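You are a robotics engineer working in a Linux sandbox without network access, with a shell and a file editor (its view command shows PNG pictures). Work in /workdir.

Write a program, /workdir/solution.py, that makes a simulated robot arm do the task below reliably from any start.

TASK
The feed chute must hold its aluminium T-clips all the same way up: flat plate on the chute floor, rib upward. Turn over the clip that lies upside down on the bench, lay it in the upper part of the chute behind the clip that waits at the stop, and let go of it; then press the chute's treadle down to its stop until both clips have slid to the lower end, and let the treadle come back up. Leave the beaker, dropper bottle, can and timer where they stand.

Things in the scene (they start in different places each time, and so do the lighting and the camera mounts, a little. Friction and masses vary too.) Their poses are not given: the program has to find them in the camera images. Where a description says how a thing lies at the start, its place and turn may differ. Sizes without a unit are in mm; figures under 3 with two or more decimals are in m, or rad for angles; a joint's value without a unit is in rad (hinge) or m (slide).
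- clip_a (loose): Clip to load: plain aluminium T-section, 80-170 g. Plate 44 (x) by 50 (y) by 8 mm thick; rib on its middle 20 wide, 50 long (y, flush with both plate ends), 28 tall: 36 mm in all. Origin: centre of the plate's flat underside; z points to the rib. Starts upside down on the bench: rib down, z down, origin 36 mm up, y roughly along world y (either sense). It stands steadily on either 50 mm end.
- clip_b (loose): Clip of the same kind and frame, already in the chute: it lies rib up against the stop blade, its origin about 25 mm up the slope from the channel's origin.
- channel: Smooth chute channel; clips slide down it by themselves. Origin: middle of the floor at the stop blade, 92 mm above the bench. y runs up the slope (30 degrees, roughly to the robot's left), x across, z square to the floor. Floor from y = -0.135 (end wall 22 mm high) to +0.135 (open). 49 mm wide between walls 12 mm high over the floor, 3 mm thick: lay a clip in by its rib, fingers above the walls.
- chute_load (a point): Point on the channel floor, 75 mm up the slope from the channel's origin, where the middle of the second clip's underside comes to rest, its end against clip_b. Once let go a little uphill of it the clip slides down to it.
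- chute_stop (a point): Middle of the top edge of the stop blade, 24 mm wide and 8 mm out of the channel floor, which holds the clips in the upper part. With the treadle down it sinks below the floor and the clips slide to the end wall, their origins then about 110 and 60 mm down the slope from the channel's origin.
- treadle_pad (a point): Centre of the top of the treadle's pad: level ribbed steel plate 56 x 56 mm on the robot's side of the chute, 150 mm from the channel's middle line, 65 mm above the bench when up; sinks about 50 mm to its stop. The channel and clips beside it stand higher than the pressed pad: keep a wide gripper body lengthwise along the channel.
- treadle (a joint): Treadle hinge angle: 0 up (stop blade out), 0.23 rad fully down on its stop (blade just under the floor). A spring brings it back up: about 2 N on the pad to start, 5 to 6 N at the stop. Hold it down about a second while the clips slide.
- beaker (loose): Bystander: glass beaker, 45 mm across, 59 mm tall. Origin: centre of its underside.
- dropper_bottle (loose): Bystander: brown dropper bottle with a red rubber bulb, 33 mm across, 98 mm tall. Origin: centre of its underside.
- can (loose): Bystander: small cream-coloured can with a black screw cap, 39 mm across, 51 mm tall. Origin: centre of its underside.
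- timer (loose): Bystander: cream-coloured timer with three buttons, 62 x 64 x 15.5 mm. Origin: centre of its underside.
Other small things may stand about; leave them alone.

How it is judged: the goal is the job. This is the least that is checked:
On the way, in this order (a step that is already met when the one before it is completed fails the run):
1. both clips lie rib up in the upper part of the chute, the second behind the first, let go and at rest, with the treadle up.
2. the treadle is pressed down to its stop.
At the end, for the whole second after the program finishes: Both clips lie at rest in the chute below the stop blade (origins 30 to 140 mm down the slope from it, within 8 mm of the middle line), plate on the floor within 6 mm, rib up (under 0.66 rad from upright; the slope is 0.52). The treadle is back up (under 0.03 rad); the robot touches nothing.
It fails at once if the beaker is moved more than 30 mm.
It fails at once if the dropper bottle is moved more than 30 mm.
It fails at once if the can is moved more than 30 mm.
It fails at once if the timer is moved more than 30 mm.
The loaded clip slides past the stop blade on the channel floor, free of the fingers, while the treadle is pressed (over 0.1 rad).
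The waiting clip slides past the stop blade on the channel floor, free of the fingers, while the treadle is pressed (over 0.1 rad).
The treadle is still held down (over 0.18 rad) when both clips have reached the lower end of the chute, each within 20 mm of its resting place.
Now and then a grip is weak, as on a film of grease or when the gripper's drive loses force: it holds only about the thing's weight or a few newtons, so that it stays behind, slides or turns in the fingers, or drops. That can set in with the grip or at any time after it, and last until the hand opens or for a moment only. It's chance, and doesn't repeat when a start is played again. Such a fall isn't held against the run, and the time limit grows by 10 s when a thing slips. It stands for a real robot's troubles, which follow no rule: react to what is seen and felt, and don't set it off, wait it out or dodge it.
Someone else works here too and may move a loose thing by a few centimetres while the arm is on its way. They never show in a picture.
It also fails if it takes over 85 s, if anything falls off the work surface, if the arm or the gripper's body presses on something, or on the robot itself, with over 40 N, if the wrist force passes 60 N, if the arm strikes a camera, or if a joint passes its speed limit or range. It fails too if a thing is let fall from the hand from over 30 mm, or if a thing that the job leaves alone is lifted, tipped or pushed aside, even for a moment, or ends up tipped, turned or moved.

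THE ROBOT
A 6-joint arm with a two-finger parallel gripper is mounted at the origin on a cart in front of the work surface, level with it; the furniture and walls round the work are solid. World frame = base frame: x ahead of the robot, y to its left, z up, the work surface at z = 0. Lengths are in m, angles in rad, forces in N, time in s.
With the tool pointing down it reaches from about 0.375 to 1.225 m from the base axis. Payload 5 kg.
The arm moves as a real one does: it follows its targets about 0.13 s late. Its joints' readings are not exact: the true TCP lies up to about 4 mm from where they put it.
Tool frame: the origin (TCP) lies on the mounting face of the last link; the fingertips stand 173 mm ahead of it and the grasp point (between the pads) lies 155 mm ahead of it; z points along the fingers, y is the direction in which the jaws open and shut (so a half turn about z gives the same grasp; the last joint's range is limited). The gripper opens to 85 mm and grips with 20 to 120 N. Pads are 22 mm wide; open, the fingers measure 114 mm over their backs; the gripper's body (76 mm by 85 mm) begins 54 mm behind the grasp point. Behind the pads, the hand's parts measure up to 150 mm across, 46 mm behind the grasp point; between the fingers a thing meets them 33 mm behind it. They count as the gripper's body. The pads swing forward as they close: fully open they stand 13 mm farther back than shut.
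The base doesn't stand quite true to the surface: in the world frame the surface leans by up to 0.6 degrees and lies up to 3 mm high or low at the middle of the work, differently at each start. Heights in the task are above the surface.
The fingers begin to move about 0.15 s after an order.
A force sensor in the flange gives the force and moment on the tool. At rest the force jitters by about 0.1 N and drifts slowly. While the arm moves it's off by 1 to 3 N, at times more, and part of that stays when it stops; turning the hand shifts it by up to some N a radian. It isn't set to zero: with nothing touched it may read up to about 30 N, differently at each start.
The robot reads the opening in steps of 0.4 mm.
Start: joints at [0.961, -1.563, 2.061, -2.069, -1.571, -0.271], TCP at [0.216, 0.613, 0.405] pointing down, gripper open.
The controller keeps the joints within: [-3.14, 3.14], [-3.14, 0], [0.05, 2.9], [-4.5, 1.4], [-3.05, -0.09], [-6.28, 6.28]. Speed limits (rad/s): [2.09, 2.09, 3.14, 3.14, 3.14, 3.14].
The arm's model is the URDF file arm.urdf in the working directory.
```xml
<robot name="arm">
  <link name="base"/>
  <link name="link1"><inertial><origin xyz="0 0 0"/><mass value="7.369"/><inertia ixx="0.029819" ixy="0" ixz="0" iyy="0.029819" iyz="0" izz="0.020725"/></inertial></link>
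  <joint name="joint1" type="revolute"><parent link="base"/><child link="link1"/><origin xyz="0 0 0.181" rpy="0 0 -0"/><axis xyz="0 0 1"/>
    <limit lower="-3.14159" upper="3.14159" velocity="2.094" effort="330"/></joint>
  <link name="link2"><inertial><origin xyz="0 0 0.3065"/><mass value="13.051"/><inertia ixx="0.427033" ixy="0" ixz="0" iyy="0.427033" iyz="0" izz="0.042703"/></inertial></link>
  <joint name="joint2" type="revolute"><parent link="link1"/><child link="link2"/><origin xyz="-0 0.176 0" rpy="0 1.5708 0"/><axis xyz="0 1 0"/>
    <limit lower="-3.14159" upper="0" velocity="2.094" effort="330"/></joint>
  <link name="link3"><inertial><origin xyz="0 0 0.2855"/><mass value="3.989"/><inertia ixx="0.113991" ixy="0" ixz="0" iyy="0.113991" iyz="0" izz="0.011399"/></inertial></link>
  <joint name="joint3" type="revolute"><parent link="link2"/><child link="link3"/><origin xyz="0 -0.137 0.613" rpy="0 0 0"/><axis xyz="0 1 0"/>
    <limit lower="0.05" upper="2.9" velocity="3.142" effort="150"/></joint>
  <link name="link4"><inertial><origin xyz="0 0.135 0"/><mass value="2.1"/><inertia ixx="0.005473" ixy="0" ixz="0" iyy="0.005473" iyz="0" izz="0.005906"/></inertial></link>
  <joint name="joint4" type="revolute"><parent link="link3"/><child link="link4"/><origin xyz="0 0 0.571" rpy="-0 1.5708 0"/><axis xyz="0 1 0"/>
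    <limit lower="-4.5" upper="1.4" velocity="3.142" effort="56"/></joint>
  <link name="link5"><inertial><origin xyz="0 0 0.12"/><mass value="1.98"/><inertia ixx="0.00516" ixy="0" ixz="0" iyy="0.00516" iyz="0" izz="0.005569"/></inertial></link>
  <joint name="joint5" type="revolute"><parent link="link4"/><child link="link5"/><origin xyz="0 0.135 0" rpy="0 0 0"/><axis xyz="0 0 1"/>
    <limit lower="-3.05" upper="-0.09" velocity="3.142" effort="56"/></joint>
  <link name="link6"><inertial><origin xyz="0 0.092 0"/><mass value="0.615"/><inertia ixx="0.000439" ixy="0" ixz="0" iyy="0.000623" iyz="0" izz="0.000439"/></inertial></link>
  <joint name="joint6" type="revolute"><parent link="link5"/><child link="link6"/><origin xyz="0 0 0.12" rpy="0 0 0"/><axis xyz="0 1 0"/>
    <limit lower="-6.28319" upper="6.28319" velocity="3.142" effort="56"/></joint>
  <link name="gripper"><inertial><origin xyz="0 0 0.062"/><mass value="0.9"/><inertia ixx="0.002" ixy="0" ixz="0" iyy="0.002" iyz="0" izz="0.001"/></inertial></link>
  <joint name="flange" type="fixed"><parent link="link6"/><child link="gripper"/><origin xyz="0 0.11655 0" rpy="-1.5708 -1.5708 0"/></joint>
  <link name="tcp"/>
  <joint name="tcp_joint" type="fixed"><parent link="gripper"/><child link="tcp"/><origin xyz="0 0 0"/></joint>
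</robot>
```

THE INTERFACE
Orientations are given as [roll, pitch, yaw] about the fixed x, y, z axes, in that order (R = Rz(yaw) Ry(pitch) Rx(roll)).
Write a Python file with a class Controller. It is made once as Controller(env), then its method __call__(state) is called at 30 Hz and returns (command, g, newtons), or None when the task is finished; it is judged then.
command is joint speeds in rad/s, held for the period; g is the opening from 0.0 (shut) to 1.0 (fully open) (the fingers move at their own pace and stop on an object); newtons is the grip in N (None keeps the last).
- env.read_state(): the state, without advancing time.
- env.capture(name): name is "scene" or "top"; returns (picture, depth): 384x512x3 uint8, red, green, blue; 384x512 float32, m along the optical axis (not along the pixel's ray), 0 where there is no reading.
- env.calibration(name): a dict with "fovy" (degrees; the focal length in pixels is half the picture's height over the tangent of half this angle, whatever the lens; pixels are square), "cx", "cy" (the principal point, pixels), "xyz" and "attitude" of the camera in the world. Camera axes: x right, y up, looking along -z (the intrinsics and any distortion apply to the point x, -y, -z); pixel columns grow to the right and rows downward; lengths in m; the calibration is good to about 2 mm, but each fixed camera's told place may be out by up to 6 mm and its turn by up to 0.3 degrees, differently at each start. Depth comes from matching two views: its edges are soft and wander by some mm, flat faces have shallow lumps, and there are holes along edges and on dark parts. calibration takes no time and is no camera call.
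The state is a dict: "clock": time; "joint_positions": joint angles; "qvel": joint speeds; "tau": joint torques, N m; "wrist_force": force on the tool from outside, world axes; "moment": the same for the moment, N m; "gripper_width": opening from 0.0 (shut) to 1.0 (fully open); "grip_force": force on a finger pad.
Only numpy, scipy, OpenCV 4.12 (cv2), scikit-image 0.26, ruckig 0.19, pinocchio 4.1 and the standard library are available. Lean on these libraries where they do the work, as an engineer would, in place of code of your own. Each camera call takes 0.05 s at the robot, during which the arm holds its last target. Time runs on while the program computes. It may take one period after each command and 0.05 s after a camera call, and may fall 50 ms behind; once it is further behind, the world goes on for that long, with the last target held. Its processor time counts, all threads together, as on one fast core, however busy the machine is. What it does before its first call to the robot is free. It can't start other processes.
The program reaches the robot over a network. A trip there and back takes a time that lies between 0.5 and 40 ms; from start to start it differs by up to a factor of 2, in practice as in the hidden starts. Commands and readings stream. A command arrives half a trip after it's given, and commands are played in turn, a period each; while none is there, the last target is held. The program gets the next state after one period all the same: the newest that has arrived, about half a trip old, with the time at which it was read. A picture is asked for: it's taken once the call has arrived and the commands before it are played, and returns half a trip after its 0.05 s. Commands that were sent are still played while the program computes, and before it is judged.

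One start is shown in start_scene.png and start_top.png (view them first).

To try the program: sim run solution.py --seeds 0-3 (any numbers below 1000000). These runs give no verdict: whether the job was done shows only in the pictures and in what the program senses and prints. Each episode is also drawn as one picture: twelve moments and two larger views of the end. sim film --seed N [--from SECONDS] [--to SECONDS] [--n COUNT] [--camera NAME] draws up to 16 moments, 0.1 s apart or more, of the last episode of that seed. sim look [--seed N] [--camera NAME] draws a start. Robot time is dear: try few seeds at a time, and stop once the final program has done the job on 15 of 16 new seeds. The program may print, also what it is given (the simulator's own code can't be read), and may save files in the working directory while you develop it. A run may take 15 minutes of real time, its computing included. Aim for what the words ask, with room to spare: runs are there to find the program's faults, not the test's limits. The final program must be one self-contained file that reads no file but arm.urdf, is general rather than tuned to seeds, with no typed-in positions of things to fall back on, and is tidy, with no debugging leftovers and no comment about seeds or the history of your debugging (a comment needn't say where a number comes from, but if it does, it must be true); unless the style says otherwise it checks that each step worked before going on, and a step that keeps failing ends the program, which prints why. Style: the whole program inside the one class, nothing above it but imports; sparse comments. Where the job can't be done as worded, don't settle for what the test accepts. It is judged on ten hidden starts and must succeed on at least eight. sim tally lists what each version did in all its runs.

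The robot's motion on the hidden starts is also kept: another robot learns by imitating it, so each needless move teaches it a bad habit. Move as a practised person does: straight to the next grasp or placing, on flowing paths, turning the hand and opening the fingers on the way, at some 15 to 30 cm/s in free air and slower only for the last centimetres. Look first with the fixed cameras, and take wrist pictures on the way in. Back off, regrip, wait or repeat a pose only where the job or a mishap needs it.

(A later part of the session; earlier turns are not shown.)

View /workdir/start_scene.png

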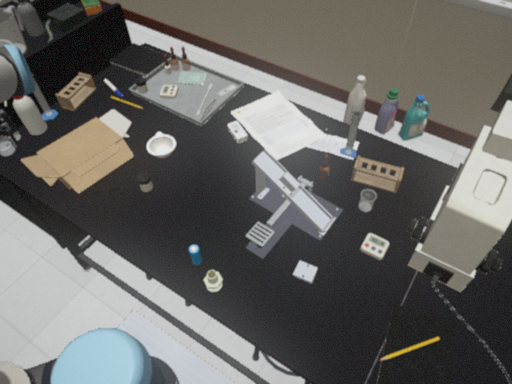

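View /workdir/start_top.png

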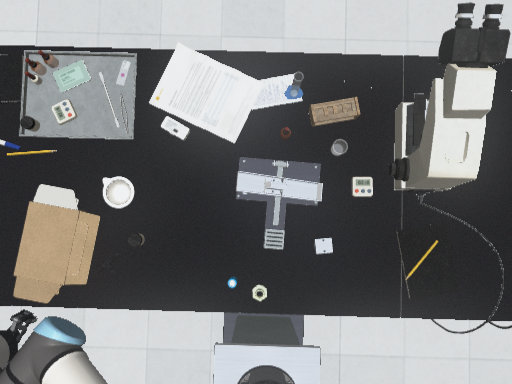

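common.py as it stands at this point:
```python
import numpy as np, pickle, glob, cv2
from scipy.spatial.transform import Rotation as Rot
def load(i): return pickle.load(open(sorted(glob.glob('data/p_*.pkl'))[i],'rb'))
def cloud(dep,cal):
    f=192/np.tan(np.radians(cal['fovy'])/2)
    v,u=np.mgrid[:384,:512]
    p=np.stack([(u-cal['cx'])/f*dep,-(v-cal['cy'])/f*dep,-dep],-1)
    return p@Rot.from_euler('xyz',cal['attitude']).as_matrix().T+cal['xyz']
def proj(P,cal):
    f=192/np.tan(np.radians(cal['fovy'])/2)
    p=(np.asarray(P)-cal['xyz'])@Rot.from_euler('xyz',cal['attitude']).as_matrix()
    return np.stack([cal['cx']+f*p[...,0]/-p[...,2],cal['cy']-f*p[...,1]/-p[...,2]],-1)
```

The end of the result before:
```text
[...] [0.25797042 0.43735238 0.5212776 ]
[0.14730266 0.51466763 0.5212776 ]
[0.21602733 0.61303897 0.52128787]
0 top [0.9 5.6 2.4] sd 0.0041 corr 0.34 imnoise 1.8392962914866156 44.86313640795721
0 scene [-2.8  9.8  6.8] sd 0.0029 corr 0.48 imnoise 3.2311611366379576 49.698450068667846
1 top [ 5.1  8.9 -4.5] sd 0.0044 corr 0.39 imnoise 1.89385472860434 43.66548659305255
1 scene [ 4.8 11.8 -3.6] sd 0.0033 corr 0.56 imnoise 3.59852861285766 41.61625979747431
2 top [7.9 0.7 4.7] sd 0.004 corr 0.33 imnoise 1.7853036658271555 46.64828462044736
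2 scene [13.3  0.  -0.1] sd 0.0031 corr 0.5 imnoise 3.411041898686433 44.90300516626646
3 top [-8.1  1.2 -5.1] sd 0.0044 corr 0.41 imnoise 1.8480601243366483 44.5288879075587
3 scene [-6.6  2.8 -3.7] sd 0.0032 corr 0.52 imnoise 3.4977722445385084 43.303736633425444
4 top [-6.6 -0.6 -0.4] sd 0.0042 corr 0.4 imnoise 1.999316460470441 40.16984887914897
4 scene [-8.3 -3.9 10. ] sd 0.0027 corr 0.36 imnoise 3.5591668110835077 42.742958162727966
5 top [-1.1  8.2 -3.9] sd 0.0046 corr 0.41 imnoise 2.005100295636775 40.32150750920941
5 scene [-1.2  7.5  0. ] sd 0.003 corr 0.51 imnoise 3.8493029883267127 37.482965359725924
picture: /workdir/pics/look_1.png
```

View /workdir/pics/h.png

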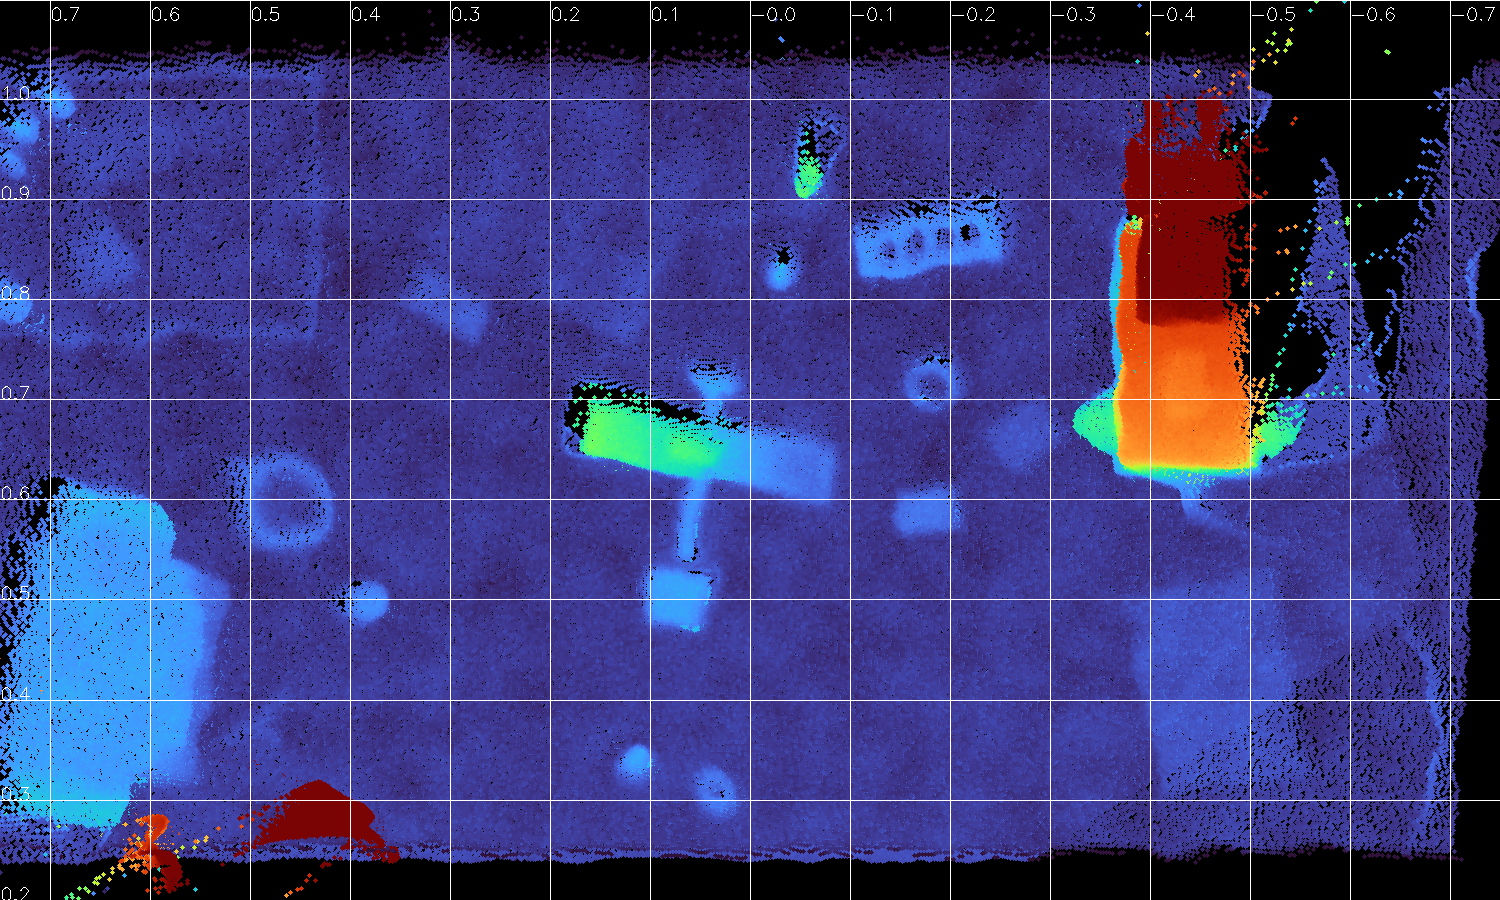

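```bash
cd /workdir; cat > v3.py <<'E'
from common import *
from scipy import ndimage as ndi
from scipy.optimize import least_squares
import itertools
def box(lo,hi): return np.array(list(itertools.product(*zip(lo,hi))),float)
RS=Rot.from_euler('x',30,degrees=True).as_matrix()
def ch(p): return p@RS.T+[0,0,.092]
def plane(im,dep,cal):
    P=cloud(dep,cal); k=(dep>0)&(abs(P[...,2])<.025)&(P[...,0]>.3)&(P[...,0]<.95)&(abs(P[...,1])<.45)&(im.max(2)<75)
    p=P[k]
    for _ in range(3):
        A=np.c_[p[:,:2],np.ones(len(p))]; c=np.linalg.lstsq(A,p[:,2],rcond=None)[0]; r=p[:,2]-A@c; p=p[abs(r)<2.5*r.std()]
    T=np.eye(4); T[:3,:3]=Rot.from_rotvec([c[1],-c[0],0]).as_matrix(); T[2,3]=c[2]; return T,P
def pose(x,y,a):
    T=np.eye(4); T[:3,:3]=Rot.from_euler('z',a).as_matrix(); T[:2,3]=x,y; return T
def ap(T,p): return p@T[:3,:3].T+T[:3,3]
acc={'top':[], 'scene':[]}
for i in range(6):
    d=load(i); 
    for n in ('top','scene'):
        im,dep=d[n][0]; cal=d[n+'_cal']; B,P=plane(im,dep,cal); g=im.mean(2).astype(np.float32)
        Q=ap(np.linalg.inv(B),P)
        if n=='top':
            m=((g>150)&(dep>0)&(Q[...,2]>.025)&(Q[...,2]<.2)).astype(np.uint8)
            m=cv2.morphologyEx(m,cv2.MORPH_OPEN,np.ones((11,11)))
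            L,N=ndi.label(m); best=None
            for l in range(1,N+1):
                p=Q[L==l]; c=p.mean(0); w,v=np.linalg.eigh(np.cov(p.T)); u=v[:,2]*np.sign(v[2,2])
                if abs(u[2]-.5)<.15 and .05<np.sqrt(w[2])<.1: best=(c,u)
            c,u=best; x=np.array([c[0],c[1],np.arctan2(-u[0],u[1])])
        parts=[ch(np.vstack([box([-.0275,-.138,-.003],[.0275,.135,.012])])), box([-.178,-.028,.061],[-.122,.028,.065])]
        for rng in (6,3,2,2):
            obs=[]
            for part in parts[:1]:
                uv=proj(ap(B@pose(*x),part),cal); h=cv2.convexHull(uv.astype(np.float32),returnPoints=False)[:,0]
                for a,b in zip(h,np.roll(h,-1)):
                    e=uv[b]-uv[a]; l=np.linalg.norm(e)
                    if l<8: continue
                    nn=np.array([e[1],-e[0]])/l; s=np.linspace(2/l,1-2/l,int(l))[:,None]
                    p3=part[a]+s*(part[b]-part[a]); p2=proj(ap(B@pose(*x),p3),cal)
                    o=np.arange(-rng,rng+.01,.1); S=p2[:,None]+o[:,None]*nn
                    f=lambda S:ndi.map_coordinates(g,[S[...,1],S[...,0]],order=1)
                    gr=f(S-nn*.75)-f(S+nn*.75); k=gr.argmax(1); ok=gr.max(1)>30
                    obs.append((p3[ok],(p2+o[k,None]*nn)[ok],np.tile(nn,(ok.sum(),1))))
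            p3,p2,nn=map(np.vstack,zip(*obs))
            r=least_squares(lambda x:((proj(ap(B@pose(*x),p3),cal)-p2)*nn).sum(1),x,loss='soft_l1',f_scale=.3,x_scale=[1,1,10]); x=r.x
        print(i,n,np.round(x*1000,1),r.fun.std().round(2), np.round([np.median(r.fun[np.all(nn==o[2][0],1)]) for o in obs if len(o[2])],2))
        if n=='top':
            X,Y=np.meshgrid(np.arange(.1,-.22,-.0004),np.arange(.16,-.16,-.0004),indexing='ij')
            outs=[]
            for Z in (0*X+.065, .092+Y*np.tan(np.pi/6)+.012/.866):
                uv=proj(ap(B@pose(*x),np.stack([X,Y,Z],-1)),cal).astype(np.float32)
                outs.append(cv2.remap(g,uv[...,0],uv[...,1],cv2.INTER_CUBIC))
            acc[n].append(np.hstack(outs))
        else:
            X,Y=np.meshgrid(np.arange(.1,-.22,-.0004),np.arange(.16,-.16,-.0004),indexing='ij')
            outs=[]
            for Z in (0*X+.065, .092+Y*np.tan(np.pi/6)+.012/.866):
                uv=proj(ap(B@pose(*x),np.stack([X,Y,Z],-1)),cal).astype(np.float32)
                outs.append(cv2.remap(g,uv[...,0],uv[...,1],cv2.INTER_CUBIC))
            acc[n].append(np.hstack(outs))
o=np.vstack([np.mean(acc[n],0) for n in acc]).clip(0,255).astype(np.uint8); o=cv2.cvtColor(o,cv2.COLOR_GRAY2BGR)
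for oy in (0,800):
    cv2.rectangle(o,(330,oy+555),(470,oy+695),(0,0,255)); cv2.rectangle(o,(800+400-int((.135*.866-.006)/.0004),oy+181),(1200+int((.138*.866+.006)/.0004),oy+319),(0,0,255))
cv2.imwrite('pics/rect.png',o)
E
python3 v3.py
```

View /workdir/pics/rect.png

```text
Traceback (most recent call last):
  File "/workdir/v3.py", line 30, in <module>
    c,u=best; x=np.array([c[0],c[1],np.arctan2(-u[0],u[1])])
    ^^^
TypeError: cannot unpack non-iterable NoneType object
```

```text
The path /workdir/pics/rect.png does not exist. Please provide a valid path.
```

```bash
cd /workdir; sed -i 's/m=((g>150)&(dep>0)&(Q\[...,2\]>.025)&(Q\[...,2\]<.2)).astype(np.uint8)/m=((g>140)\&((dep==0)|((Q[...,2]>.025)\&(Q[...,2]<.2)))).astype(np.uint8); m=cv2.morphologyEx(m,cv2.MORPH_CLOSE,np.ones((3,3)))/; s/p=Q\[L==l\]/p=Q[(L==l)\&(dep>0)]/' v3.py; python3 v3.py
```

View /workdir/pics/rect.png

```text
0 top [ 608.6  103.8 -196.4] 0.71 [-1.75  0.   -0.45  0.  ]
0 scene [ 603.8   99.5 -197.7] 0.7 [-2.    0.39 -0.1   1.11]
1 top [ 626.1  114.3 -163.4] 0.93 [-2.    0.1  -0.44  0.  ]
1 scene [ 623.6  118.2 -163.9] 0.62 [-0.36  0.29 -0.03  1.21]
2 top [580.1  71.9  29.3] 0.63 [-0.01 -0.41 -0.09 -1.4 ]
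2 scene [584.   76.1  48.2] 0.93 [-1.39  0.62 -0.51  1.58]
3 top [571.7  53.4 179.1] 0.68 [ 0.03  2.   -0.1   0.01]
3 scene [588.1  40.4 194.2] 1.08 [-2.03  0.5  -0.67  1.4 ]
4 top [ 647.4   46.2 -171. ] 0.76 [-1.7   0.1  -0.4   0.11]
4 scene [ 645.6   36.  -175.7] 0.84 [-1.6  0.3 -0.3  1.4]
5 top [585.7  96.8 -88.5] 0.7 [-1.6  0.  -0.4 -0. ]
5 scene [586.7  94.8 -73.6] 0.78 [-1.99  0.6  -0.6   1.1 ]
```

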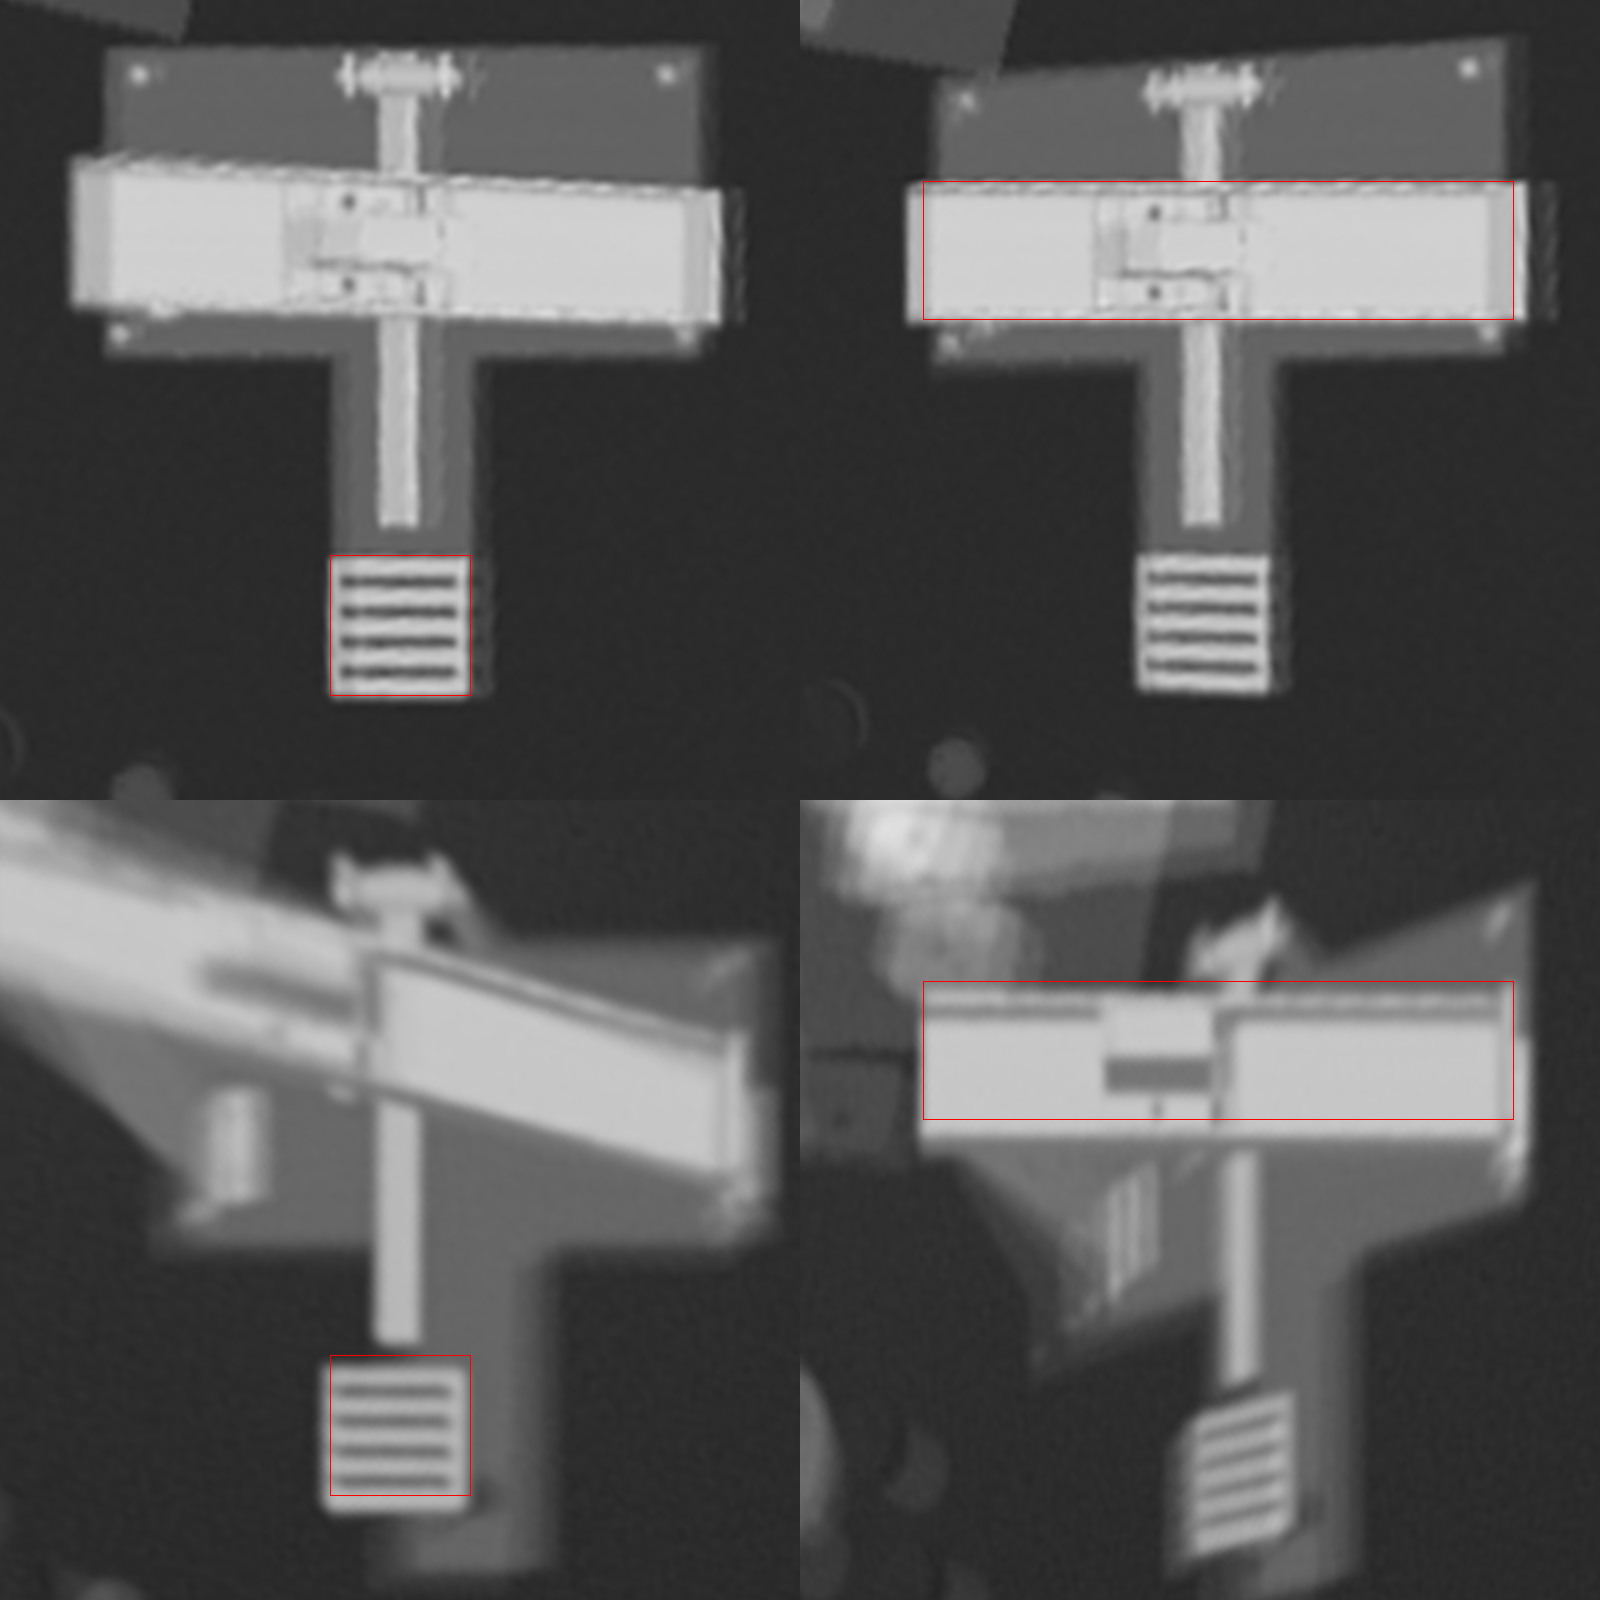

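```bash
cd /workdir; cat > solution.py <<'E'
import itertools
from types import SimpleNamespace

import cv2
import numpy as np
import pinocchio as pin
import ruckig
from scipy import ndimage
from scipy.interpolate import BSpline
from scipy.optimize import least_squares
from scipy.spatial.transform import Rotation


class Controller:
    """Stands the clip on end, takes it by the rib, lays it in the chute and presses the treadle.

    Poses are in the site frame: on the bench below the channel's origin, z up, y towards the
    chute's upper end. A hand pose is [x, y, z, tilt, roll, yaw] of the grasp point; with all
    angles zero the fingers point down and the jaws move along x.
    """

    DT = 1 / 30
    SPEED, TURN_RATE, CREEP = 0.28, 1.3, 0.025
    STROKE, GRIP = 0.085, 60.0
    GRASP_POINT = 0.155
    TOOL_DOWN = np.array([[0., 1, 0, 0], [1, 0, 0, 0], [0, 0, -1, 0], [0, 0, 0, 1]])
    SIGNS = np.array(list(itertools.product((-1., 1.), repeat=3)))
    FACES = np.array([[[0, 1, 3, 2], [4, 5, 7, 6]], [[0, 1, 5, 4], [2, 3, 7, 6]],
                      [[0, 2, 6, 4], [1, 3, 7, 5]]])
    CLIP_MID = np.array([[0, 0, 0.004], [0, 0, 0.022]])
    CLIP_HALF = np.array([[0.022, 0.025, 0.004], [0.010, 0.025, 0.014]])
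    CLIP_CORNERS = (CLIP_MID[:, None] + SIGNS * CLIP_HALF[:, None]).reshape(-1, 3)
    CLIP_CENTRE = np.array([0, 0, 0.015])
    RESTS = {"rib down": (0, np.pi, 0), "on end": (np.pi / 2, 0, 0), "rib up": (0, 0, 0),
             "on its side": (0, np.pi / 2 + np.arctan2(12, 28), 0)}
    SLOPE = np.pi / 6
    PAD = np.array([-0.150, 0, 0.065])

    class Mishap(Exception):
        """A step went wrong; a fresh look may put it right."""

    class Stuck(Exception):
        """The job can't go on."""

    def __init__(self, env):
        cv2.setNumThreads(0)
        self.env = env
        self.model = pin.buildModelFromUrdf("arm.urdf")
        self.data = self.model.createData()
        self.tcp = self.model.getFrameId("tcp")
        self.channel = self.frame([0, 0, 0.092], [self.SLOPE, 0, 0])
        self.site = np.eye(4)
        self.opening = self.STROKE
        self.cameras = {}

    # Geometry

    @staticmethod
    def frame(xyz=(0, 0, 0), rpy=(0, 0, 0)):
        T = np.eye(4)
        T[:3, :3] = pin.rpy.rpyToMatrix(*map(float, rpy))
        T[:3, 3] = xyz
        return T

    @staticmethod
    def apply(T, points):
        return points @ T[:3, :3].T + T[:3, 3]

    def hand_frame(self, pose):
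        return self.frame(pose[:3], pose[3:]) @ self.TOOL_DOWN

    def hand_pose(self, T, yaw):
        rpy = pin.rpy.matrixToRpy((T @ self.TOOL_DOWN)[:3, :3].copy())
        rpy[2] += 2 * np.pi * np.round((yaw - rpy[2]) / (2 * np.pi))
        return np.r_[T[:3, 3], rpy]

    def forward(self, q):
        pin.framesForwardKinematics(self.model, self.data, q)
        return (np.linalg.inv(self.site) @ self.data.oMf[self.tcp].homogeneous
                @ self.frame([0, 0, self.GRASP_POINT]))

    def inverse(self, pose, q):
        goal = pin.SE3(self.site @ self.hand_frame(pose) @ self.frame([0, 0, -self.GRASP_POINT]))
        for _ in range(40):
            J = pin.computeFrameJacobian(self.model, self.data, q, self.tcp, pin.LOCAL)
            error = pin.log6(self.data.oMf[self.tcp].actInv(goal)).vector
            if np.abs(error).max() < 1e-6:
                inside = (q > self.model.lowerPositionLimit + 0.1) & (q < self.model.upperPositionLimit - 0.1)
                return q if inside.all() else None
            change = np.linalg.solve(J.T @ J + 1e-6 * np.eye(6), J.T @ error)
            q = q + change / max(1, np.abs(change).max() / 0.4)
        return None

    def hand_parts(self, T, width):
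        """Rounded boxes (frame, middle, half size, radius) that cover the hand."""
        w = width / 2
        tip = 0.018 - 0.013 * (width / self.STROKE) ** 2
        parts = [((0, 0, -0.100), (0.012, 0.017, 0.020), 0.026), ((0, 0, -0.205), (0, 0, 0.070), 0.047)]
        for side in (-1, 1):
            parts += [((0, side * (w + 0.007), tip - 0.021), (0.011, 0.007, 0.021), 0),
                      ((0, side * (w + 0.013), tip - 0.048), (0.012, 0.008, 0.006), 0.008),
                      ((0, side * (0.032 + 0.25 * w), -0.062), (0.010, 0.022, 0.010), 0.010)]
        return [(T, np.array(mid), np.array(half), radius) for mid, half, radius in parts]

    def arm_parts(self, q):
        pin.forwardKinematics(self.model, self.data, q)
        base = np.linalg.inv(self.site)
        links = [(2, (0, 0, 0.306), (0, 0, 0.306), 0.080), (3, (0, 0.06, 0), (0, 0.08, 0), 0.070),
                 (3, (0, 0, 0.285), (0, 0, 0.285), 0.052), (4, (0, 0.06, 0), (0, 0.075, 0), 0.055),
                 (5, (0, 0, 0.055), (0, 0, 0.065), 0.052), (6, (0, 0.02, 0), (0, 0.035, 0), 0.052)]
        return [(base @ self.data.oMi[joint].homogeneous, np.array(mid), np.array(half), radius)
                for joint, mid, half, radius in links]

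    def clip_parts(self, T):
        return [(T, mid, half, 0) for mid, half in zip(self.CLIP_MID, self.CLIP_HALF)]

    @staticmethod
    def distances(parts, points):
        nearest = np.full(len(points), np.inf)
        for T, mid, half, radius in parts:
            outside = np.maximum(np.abs((points - T[:3, 3]) @ T[:3, :3] - mid) - half, 0)
            nearest = np.minimum(nearest, np.sqrt(np.einsum("ij,ij->i", outside, outside)) - radius)
        return nearest

    @staticmethod
    def lowest(parts):
        return min(T[2, 3] + T[2, :3] @ mid - np.abs(T[2, :3]) @ half - radius
                   for T, mid, half, radius in parts)

    def resting(self, rest, xy, yaw):
        T = self.frame(rpy=np.add(self.RESTS[rest], [0, 0, yaw]))
        T[:2, 3] = xy - T[:2, :3] @ self.CLIP_CENTRE
        T[2, 3] = -self.lowest(self.clip_parts(T))
        return T

    # Cameras

    def camera(self, name):
        told = self.env.calibration(name)
        focal = 192 / np.tan(np.radians(told["fovy"]) / 2)
        v, u = np.mgrid[:384, :512]
        rays = np.dstack([(u - told["cx"]) / focal, (v - told["cy"]) / focal, np.ones(u.shape)])
        pose = self.frame(told["xyz"], told["attitude"]) @ np.diag([1., -1, -1, 1])
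        return SimpleNamespace(name=name, pose=pose, focal=focal, rays=rays.astype(np.float32),
                               centre=np.array([told["cx"], told["cy"]]))

    @staticmethod
    def project(cam, points):
        local = (points - cam.pose[:3, 3]) @ cam.pose[:3, :3]
        return cam.centre + cam.focal * local[..., :2] / local[..., 2:]

    @staticmethod
    def cloud(view):
        return cv2.transform(view.cam.rays * view.depth[..., None], view.cam.pose[:3])

    def look(self, names=("top", "scene")):
        views = []
        for name in names:
            picture, depth = self.env.capture(name)
            grey = cv2.cvtColor(picture, cv2.COLOR_RGB2GRAY).astype(np.float32)
            state = self.env.read_state()
            views.append(SimpleNamespace(cam=self.cameras[name], grey=grey, depth=depth, state=state))
        return views

    def silhouette(self, cam, parts, margin):
        mask = np.zeros((384, 512), np.uint8)
        for T, mid, half, radius in parts:
            corners = self.apply(T, mid + self.SIGNS * half)
            nearest = ((corners - cam.pose[:3, 3]) @ cam.pose[:3, 2]).min()
            if nearest > 0.1:
                hull = cv2.convexHull(np.round(16 * self.project(cam, corners)).astype(np.int32))
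                cv2.fillConvexPoly(mask, hull, 1, shift=4)
                width = 2 * (radius + margin) * cam.focal / nearest
                cv2.polylines(mask, [hull], True, 1, max(1, round(width)), shift=4)
        return mask > 0

    def hidden(self, view, margin):
        q = view.state["joint_positions"]
        hand = self.hand_parts(self.forward(q), view.state["gripper_width"] * self.STROKE)
        return self.silhouette(view.cam, hand + self.arm_parts(q), margin)

    def bench_plane(self, view):
        points = self.cloud(view)[::2, ::2]
        points = points[(view.depth[::2, ::2] > 0) & (np.abs(points[..., 2]) < 0.025)]
        reach = np.hypot(points[:, 0], points[:, 1])
        points = points[(reach > 0.375) & (reach < 0.9) & (np.abs(points[:, 1]) < points[:, 0])]
        for _ in range(4):
            A = np.c_[points[:, :2], np.ones(len(points))]
            c = np.linalg.lstsq(A, points[:, 2], rcond=None)[0]
            miss = points[:, 2] - A @ c
            points = points[np.abs(miss) < 2 * miss.std()]
        return self.frame([0, 0, c[2]], [c[1], -c[0], 0])

    def spot_chute(self, view, bench):
        """Rough x, y and yaw of the one long ramp that rises at the channel's slope."""
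        points = self.cloud(view)
        raised = (view.depth == 0) | ((points[..., 2] > 0.025) & (points[..., 2] < 0.2))
        mask = (raised & (view.grey > 1.8 * np.median(view.grey[np.abs(points[..., 2]) < 0.02]))).astype(np.uint8)
        mask = cv2.morphologyEx(mask, cv2.MORPH_CLOSE, np.ones((3, 3)))
        count, labels = cv2.connectedComponents(cv2.morphologyEx(mask, cv2.MORPH_OPEN, np.ones((11, 11))))
        best, found = 3.0, None
        for label in range(1, count):
            blob = self.apply(np.linalg.inv(bench), points[(labels == label) & (view.depth > 0)])
            if len(blob) < 500:
                continue
            spread, axes = np.linalg.eigh(np.cov(blob.T))
            up, middle = axes[:, 2] * np.sign(axes[2, 2]), blob.mean(0)
            misfit = (abs(up[2] - np.sin(self.SLOPE)) / 0.1 + abs(np.sqrt(12 * spread[2]) - 0.27) / 0.05
                      + abs(middle[2] - 0.1) / 0.03)
            if misfit < best:
                best, found = misfit, np.array([*middle[:2], np.arctan2(-up[0], up[1])])
        if found is None:
            raise self.Stuck("the chute is not in sight")
        return found

    def fit_chute(self, view, bench, guess):
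        """Matches the outer edges of the pad and of the walls' tops to the picture."""
        edges = []
        along = np.linspace(-1, 1, 16)[:, None]
        for out in np.array([[1., 0, 0], [-1, 0, 0], [0, 1, 0], [0, -1, 0]]):
            edges.append((self.PAD + 0.028 * out + 0.022 * along * out[[1, 0, 2]], out))
        along = np.r_[np.linspace(-0.125, -0.02, 25), np.linspace(0.06, 0.125, 15)][:, None]
        for side in (-1, 1) if view.cam.name == "top" else (-1,):
            wall = [side * 0.0275, 0, 0.012] + along * [0, 1, 0]
            edges.append((self.apply(self.channel, wall), np.array([side, 0., 0])))
        points = np.vstack([p for p, _ in edges])
        outward = np.vstack([np.tile(out, (len(p), 1)) for p, out in edges])
        tangent = np.vstack([np.tile(p[-1] - p[0], (len(p), 1)) for p, _ in edges])

        def placed(x):
            return bench @ self.frame([x[0], x[1], 0], [0, 0, x[2]])

        def pixels(x, shift=0):
            return self.project(view.cam, self.apply(placed(x), points + shift))

        for reach in (7, 3, 1.5):
            uv = pixels(guess)
            normal = (pixels(guess, 0.01 * tangent) - uv)[:, ::-1] * [1, -1]
            normal *= np.sign(np.sum(normal * (pixels(guess, 0.001 * outward) - uv), 1))[:, None]
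            normal /= np.linalg.norm(normal, axis=1)[:, None]
            steps = np.arange(-reach - 0.75, reach + 0.8, 0.125)
            scan = (uv[:, None] + steps[:, None] * normal[:, None]).astype(np.float32)
            profile = cv2.remap(view.grey, scan[..., 0], scan[..., 1], cv2.INTER_CUBIC)
            fall = profile[:, :-12] - profile[:, 12:]
            seen = uv + steps[6 + fall.argmax(1), None] * normal
            fit = least_squares(lambda x: np.sum((pixels(x) - seen) * normal, 1), guess,
                                loss="cauchy", f_scale=reach / 5, x_scale=[1, 1, 10], xtol=1e-5)
            guess = fit.x
        self.dbg = fit.fun
        if np.mean(np.abs(fit.fun) < 0.8) < 0.7:
            raise self.Stuck(f"the chute's outline doesn't match the {view.cam.name} picture")
        return placed(guess), guess

    def survey(self):
        """Finds the chute in each camera and ties both cameras to it."""
        self.cameras = {name: self.camera(name) for name in ("top", "scene")}
        views = self.look()
        benches = [self.bench_plane(view) for view in views]
        guess = self.spot_chute(views[0], benches[0])
        sites = []
        for view, bench in zip(views, benches):
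            site, guess = self.fit_chute(view, bench, guess)
            view.cam.pose = np.linalg.inv(site) @ view.cam.pose
            sites.append(site)
        self.sites = sites
        self.site[:3, :3] = Rotation.from_matrix([s[:3, :3] for s in sites]).mean([2, 1]).as_matrix()
        self.site[:3, 3] = np.mean([s[:3, 3] for s in sites], 0)
        return views

    # Finding the clip

    def patch(self, view, point, size=22):
        u, v = np.clip(np.round(self.project(view.cam, point)).astype(int) - size, 0, [512 - 2 * size, 384 - 2 * size])
        window = np.s_[v:v + 2 * size, u:u + 2 * size]
        return SimpleNamespace(cam=view.cam, corner=np.array([u, v]), grey=view.grey[window],
                               empty=view.cam.empty[window], seen=view.seen[window])

    def render(self, clip, patch):
        """Share of each pixel covered by the clip's x, y and z faces."""
        zoom, size = 6, len(patch.grey)
        eye = (patch.cam.pose[:3, 3] - clip[:3, 3]) @ clip[:3, :3]
        uv = self.project(patch.cam, self.apply(clip, self.CLIP_CORNERS)) - patch.corner
        uv = np.round(16 * ((uv + 0.5) * zoom - 0.5)).astype(np.int32).reshape(2, 8, 2)
        canvas = np.zeros((size * zoom, size * zoom, 3), np.uint8)
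        for box in (0, 1) if eye[2] > 0.008 else (1, 0):
            for axis, colour in enumerate(((255, 0, 0), (0, 255, 0), (0, 0, 255))):
                offset = eye[axis] - self.CLIP_MID[box, axis]
                if abs(offset) > self.CLIP_HALF[box, axis]:
                    cv2.fillConvexPoly(canvas, uv[box, self.FACES[axis, int(offset > 0)]], colour, shift=4)
        cover = cv2.resize(canvas, (size, size), interpolation=cv2.INTER_AREA).astype(np.float32) / 255
        return cover, np.sign(eye) * clip[2, :3]

    def mismatch(self, clip, patches, blur):
        out = []
        for patch in patches:
            cover, upward = self.render(clip, patch)
            cover = cv2.GaussianBlur(cover, (0, 0), 0.6)
            rest = (patch.grey - (1 - cover.sum(2)) * patch.empty) * patch.seen
            A = (cover * patch.seen[..., None]).reshape(-1, 3)
            usual = patch.cam.white * (0.6 + 0.42 * np.maximum(upward, 0))
            shade = np.linalg.solve(A.T @ A + 5 * np.eye(3), A.T @ rest.ravel() + 5 * usual)
            shade = np.clip(shade, 0.75 * usual, 1.25 * usual)
            miss = rest - (A @ shade).reshape(rest.shape)
            out.append(cv2.GaussianBlur(miss, (0, 0), blur).ravel() / patch.cam.white)
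        return np.concatenate(out)

    def refine(self, clip, patches, freedoms, blurs=(2.5, 2.5, 1.5, 1.5, 0.7, 0.7, 0.7)):
        """Gauss-Newton over the given twists (rows: shift, turn about the clip's centre)."""
        steps = freedoms * np.repeat([0.001, 0.035], 3)

        def moved(twist):
            T = np.eye(4)
            T[:3, :3] = pin.exp3(twist[3:])
            centre = self.apply(clip, self.CLIP_CENTRE)
            T[:3, 3] = centre + twist[:3] - T[:3, :3] @ centre
            return T @ clip

        for blur in blurs:
            miss = self.mismatch(clip, patches, blur)
            J = np.stack([self.mismatch(moved(s), patches, blur) - miss for s in steps], 1)
            weighted = J.T / np.sqrt(1 + (miss / 0.15) ** 2)
            change = -np.linalg.solve(weighted @ J + 1e-3 * np.eye(len(steps)), weighted @ miss)
            clip = moved(np.clip(change, -6, 6) @ steps)
        return clip
E
cat > off.py <<'E'
from common import *
import time, solution
class Env:
    def __init__(s,d): s.d=d
    def calibration(s,n): return s.d[n+'_cal']
    def capture(s,n): return s.d[n][0]
    def read_state(s): return s.d['st']
if __name__=='__main__':
  np.set_printoptions(precision=1,suppress=True,linewidth=200)
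  rows=[]
  for i in range(6):
    c=solution.Controller(Env(load(i))); t=time.process_time(); V=c.survey(); print('t',time.process_time()-t)
    D=np.linalg.inv(c.sites[0])@c.sites[1]; print(i,c.site[:3,3]*1e3,'diff',D[:3,3]*1e3,Rot.from_matrix(D[:3,:3]).as_rotvec()*1e3, [round(np.median(x),2) for x in np.split(c.dbg,[16,32,48,64,89])])
    for v in V:
        v.seen=~c.hidden(v,.003); v.cam.empty=np.full_like(v.grey,np.median(v.grey[abs(c.cloud(v)[...,2])<.01]))
        uv=c.project(v.cam,c.apply(c.channel,np.array([0,-.06,0]))).astype(int); v.cam.white=np.median(v.grey[uv[1]-3:uv[1]+4,uv[0]-3:uv[0]+4])
    P=c.cloud(V[0]); m=(V[0].grey>170)&(abs(P[...,2]-.036)<.008)&(P[...,1]<-.16)&(P[...,1]>-.4)&(P[...,0]<.05)&(P[...,0]>-.3)
    xy=np.median(P[m],0); out=[]
    for vs in ([V[0]],[V[1]],V):
        T=c.resting('rib down',xy[:2],0); ps=[c.patch(v,xy) for v in vs]; t=time.process_time()
        T=c.refine(T,ps,np.eye(6)[[0,1,5]],(2.5,2.5,2.5,1.5,1.5,.7,.7,.7,.7)); r=c.mismatch(T,ps,.7)
        print('   ',T[:3,3]*1e3,round(np.degrees(np.arctan2(-T[0,1],T[1,1])),2),round(float(r@r),2),round(time.process_time()-t,3),vs[0].cam.white)
    rows.append(np.hstack([np.vstack([p.grey,128+rr.reshape(44,44)*400]) for p,rr in zip(ps,np.split(r,2))]))
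  cv2.imwrite('pics/fit.png',cv2.resize(np.hstack(rows).clip(0,255).astype(np.uint8),None,fx=3.5,fy=3.5,interpolation=0))
E
OMP_NUM_THREADS=1 python3 off.py
```

View /workdir/pics/fit.png

```text
t 0.4279752349999999
0 [603.8 103.6   5.8] diff [-8.7 -3.4  5.2] [4.4 5.1 0.8] [np.float64(-0.48), np.float64(-0.08), np.float64(-0.17), np.float64(-0.45), np.float64(-0.06), np.float64(-0.08)]
    [ -36.8 -246.8   36. ] -15.28 0.75 0.043 213.0
    [ -35.  -246.6   36. ] -15.65 0.81 0.041 200.0
    [ -36.1 -246.7   36. ] -15.66 2.85 0.079 213.0
t 0.6000159580000002
1 [621.5 116.9  -2.4] diff [-8.6  4.3  0.9] [2.3 1.9 3.5] [np.float64(-0.51), np.float64(-0.35), np.float64(-0.43), np.float64(-0.19), np.float64(0.01), np.float64(-0.03)]
    [ -45.3 -256.8   36. ] -2.42 1.09 0.044 186.0
    [ -43.8 -255.8   36. ] -2.2 0.6 0.047 185.0
    [ -44.8 -256.2   36. ] -2.43 2.62 0.073 186.0
t 0.20373697600000007
2 [578.9  75.2   2.4] diff [-2.2  6.2 -4.8] [ 1.1 -3.6 11.7] [np.float64(-0.43), np.float64(-0.0), np.float64(-0.15), np.float64(-0.22), np.float64(-0.08), np.float64(-0.09)]
    [-175.5 -268.5   36. ] -10.03 1.15 0.035 204.0
    [-176.1 -267.7   36. ] -10.95 0.83 0.04 197.0
    [-175.9 -268.2   36. ] -10.72 2.48 0.077 204.0
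t 0.14524089900000003
3 [576.4  41.7  -3.8] diff [ 5.8 -6.6  1.3] [ 0.8 -1.6  1.3] [np.float64(-0.24), np.float64(-0.15), np.float64(-0.24), np.float64(-0.26), np.float64(-0.04), np.float64(0.03)]
    [ -85.5 -235.7   36. ] 15.38 0.87 0.029 212.0
    [ -83.4 -236.2   36. ] 17.02 0.79 0.025 203.0
    [ -84.7 -236.    36. ] 16.47 2.85 0.064 212.0
t 0.07103817299999982
4 [643.7  43.7   4.9] diff [-5.5 -7.3 10.4] [-3.3  1.2 10.2] [np.float64(-0.67), np.float64(0.17), np.float64(-0.09), np.float64(-0.41), np.float64(-0.17), np.float64(0.0)]
    [ -18.1 -230.7   36. ] 20.04 0.82 0.021 219.0
    [ -17.  -229.7   36. ] 18.96 3.33 0.033 205.0
    [ -17.9 -230.4   36. ] 19.63 4.49 0.067 219.0
t 0.10423090499999965
5 [583.5  97.8  -0.9] diff [-4.2 -0.1  3.6] [-2.2  1.1  7.2] [np.float64(-0.63), np.float64(-0.07), np.float64(-0.16), np.float64(-0.71), np.float64(-0.05), np.float64(-0.01)]
    [-140.8 -311.7   36. ] -22.84 0.79 0.037 214.0
    [-138.2 -311.8   36. ] -22.8 1.0 0.036 203.0
    [-139.6 -311.8   36. ] -22.87 3.99 0.069 214.0
```

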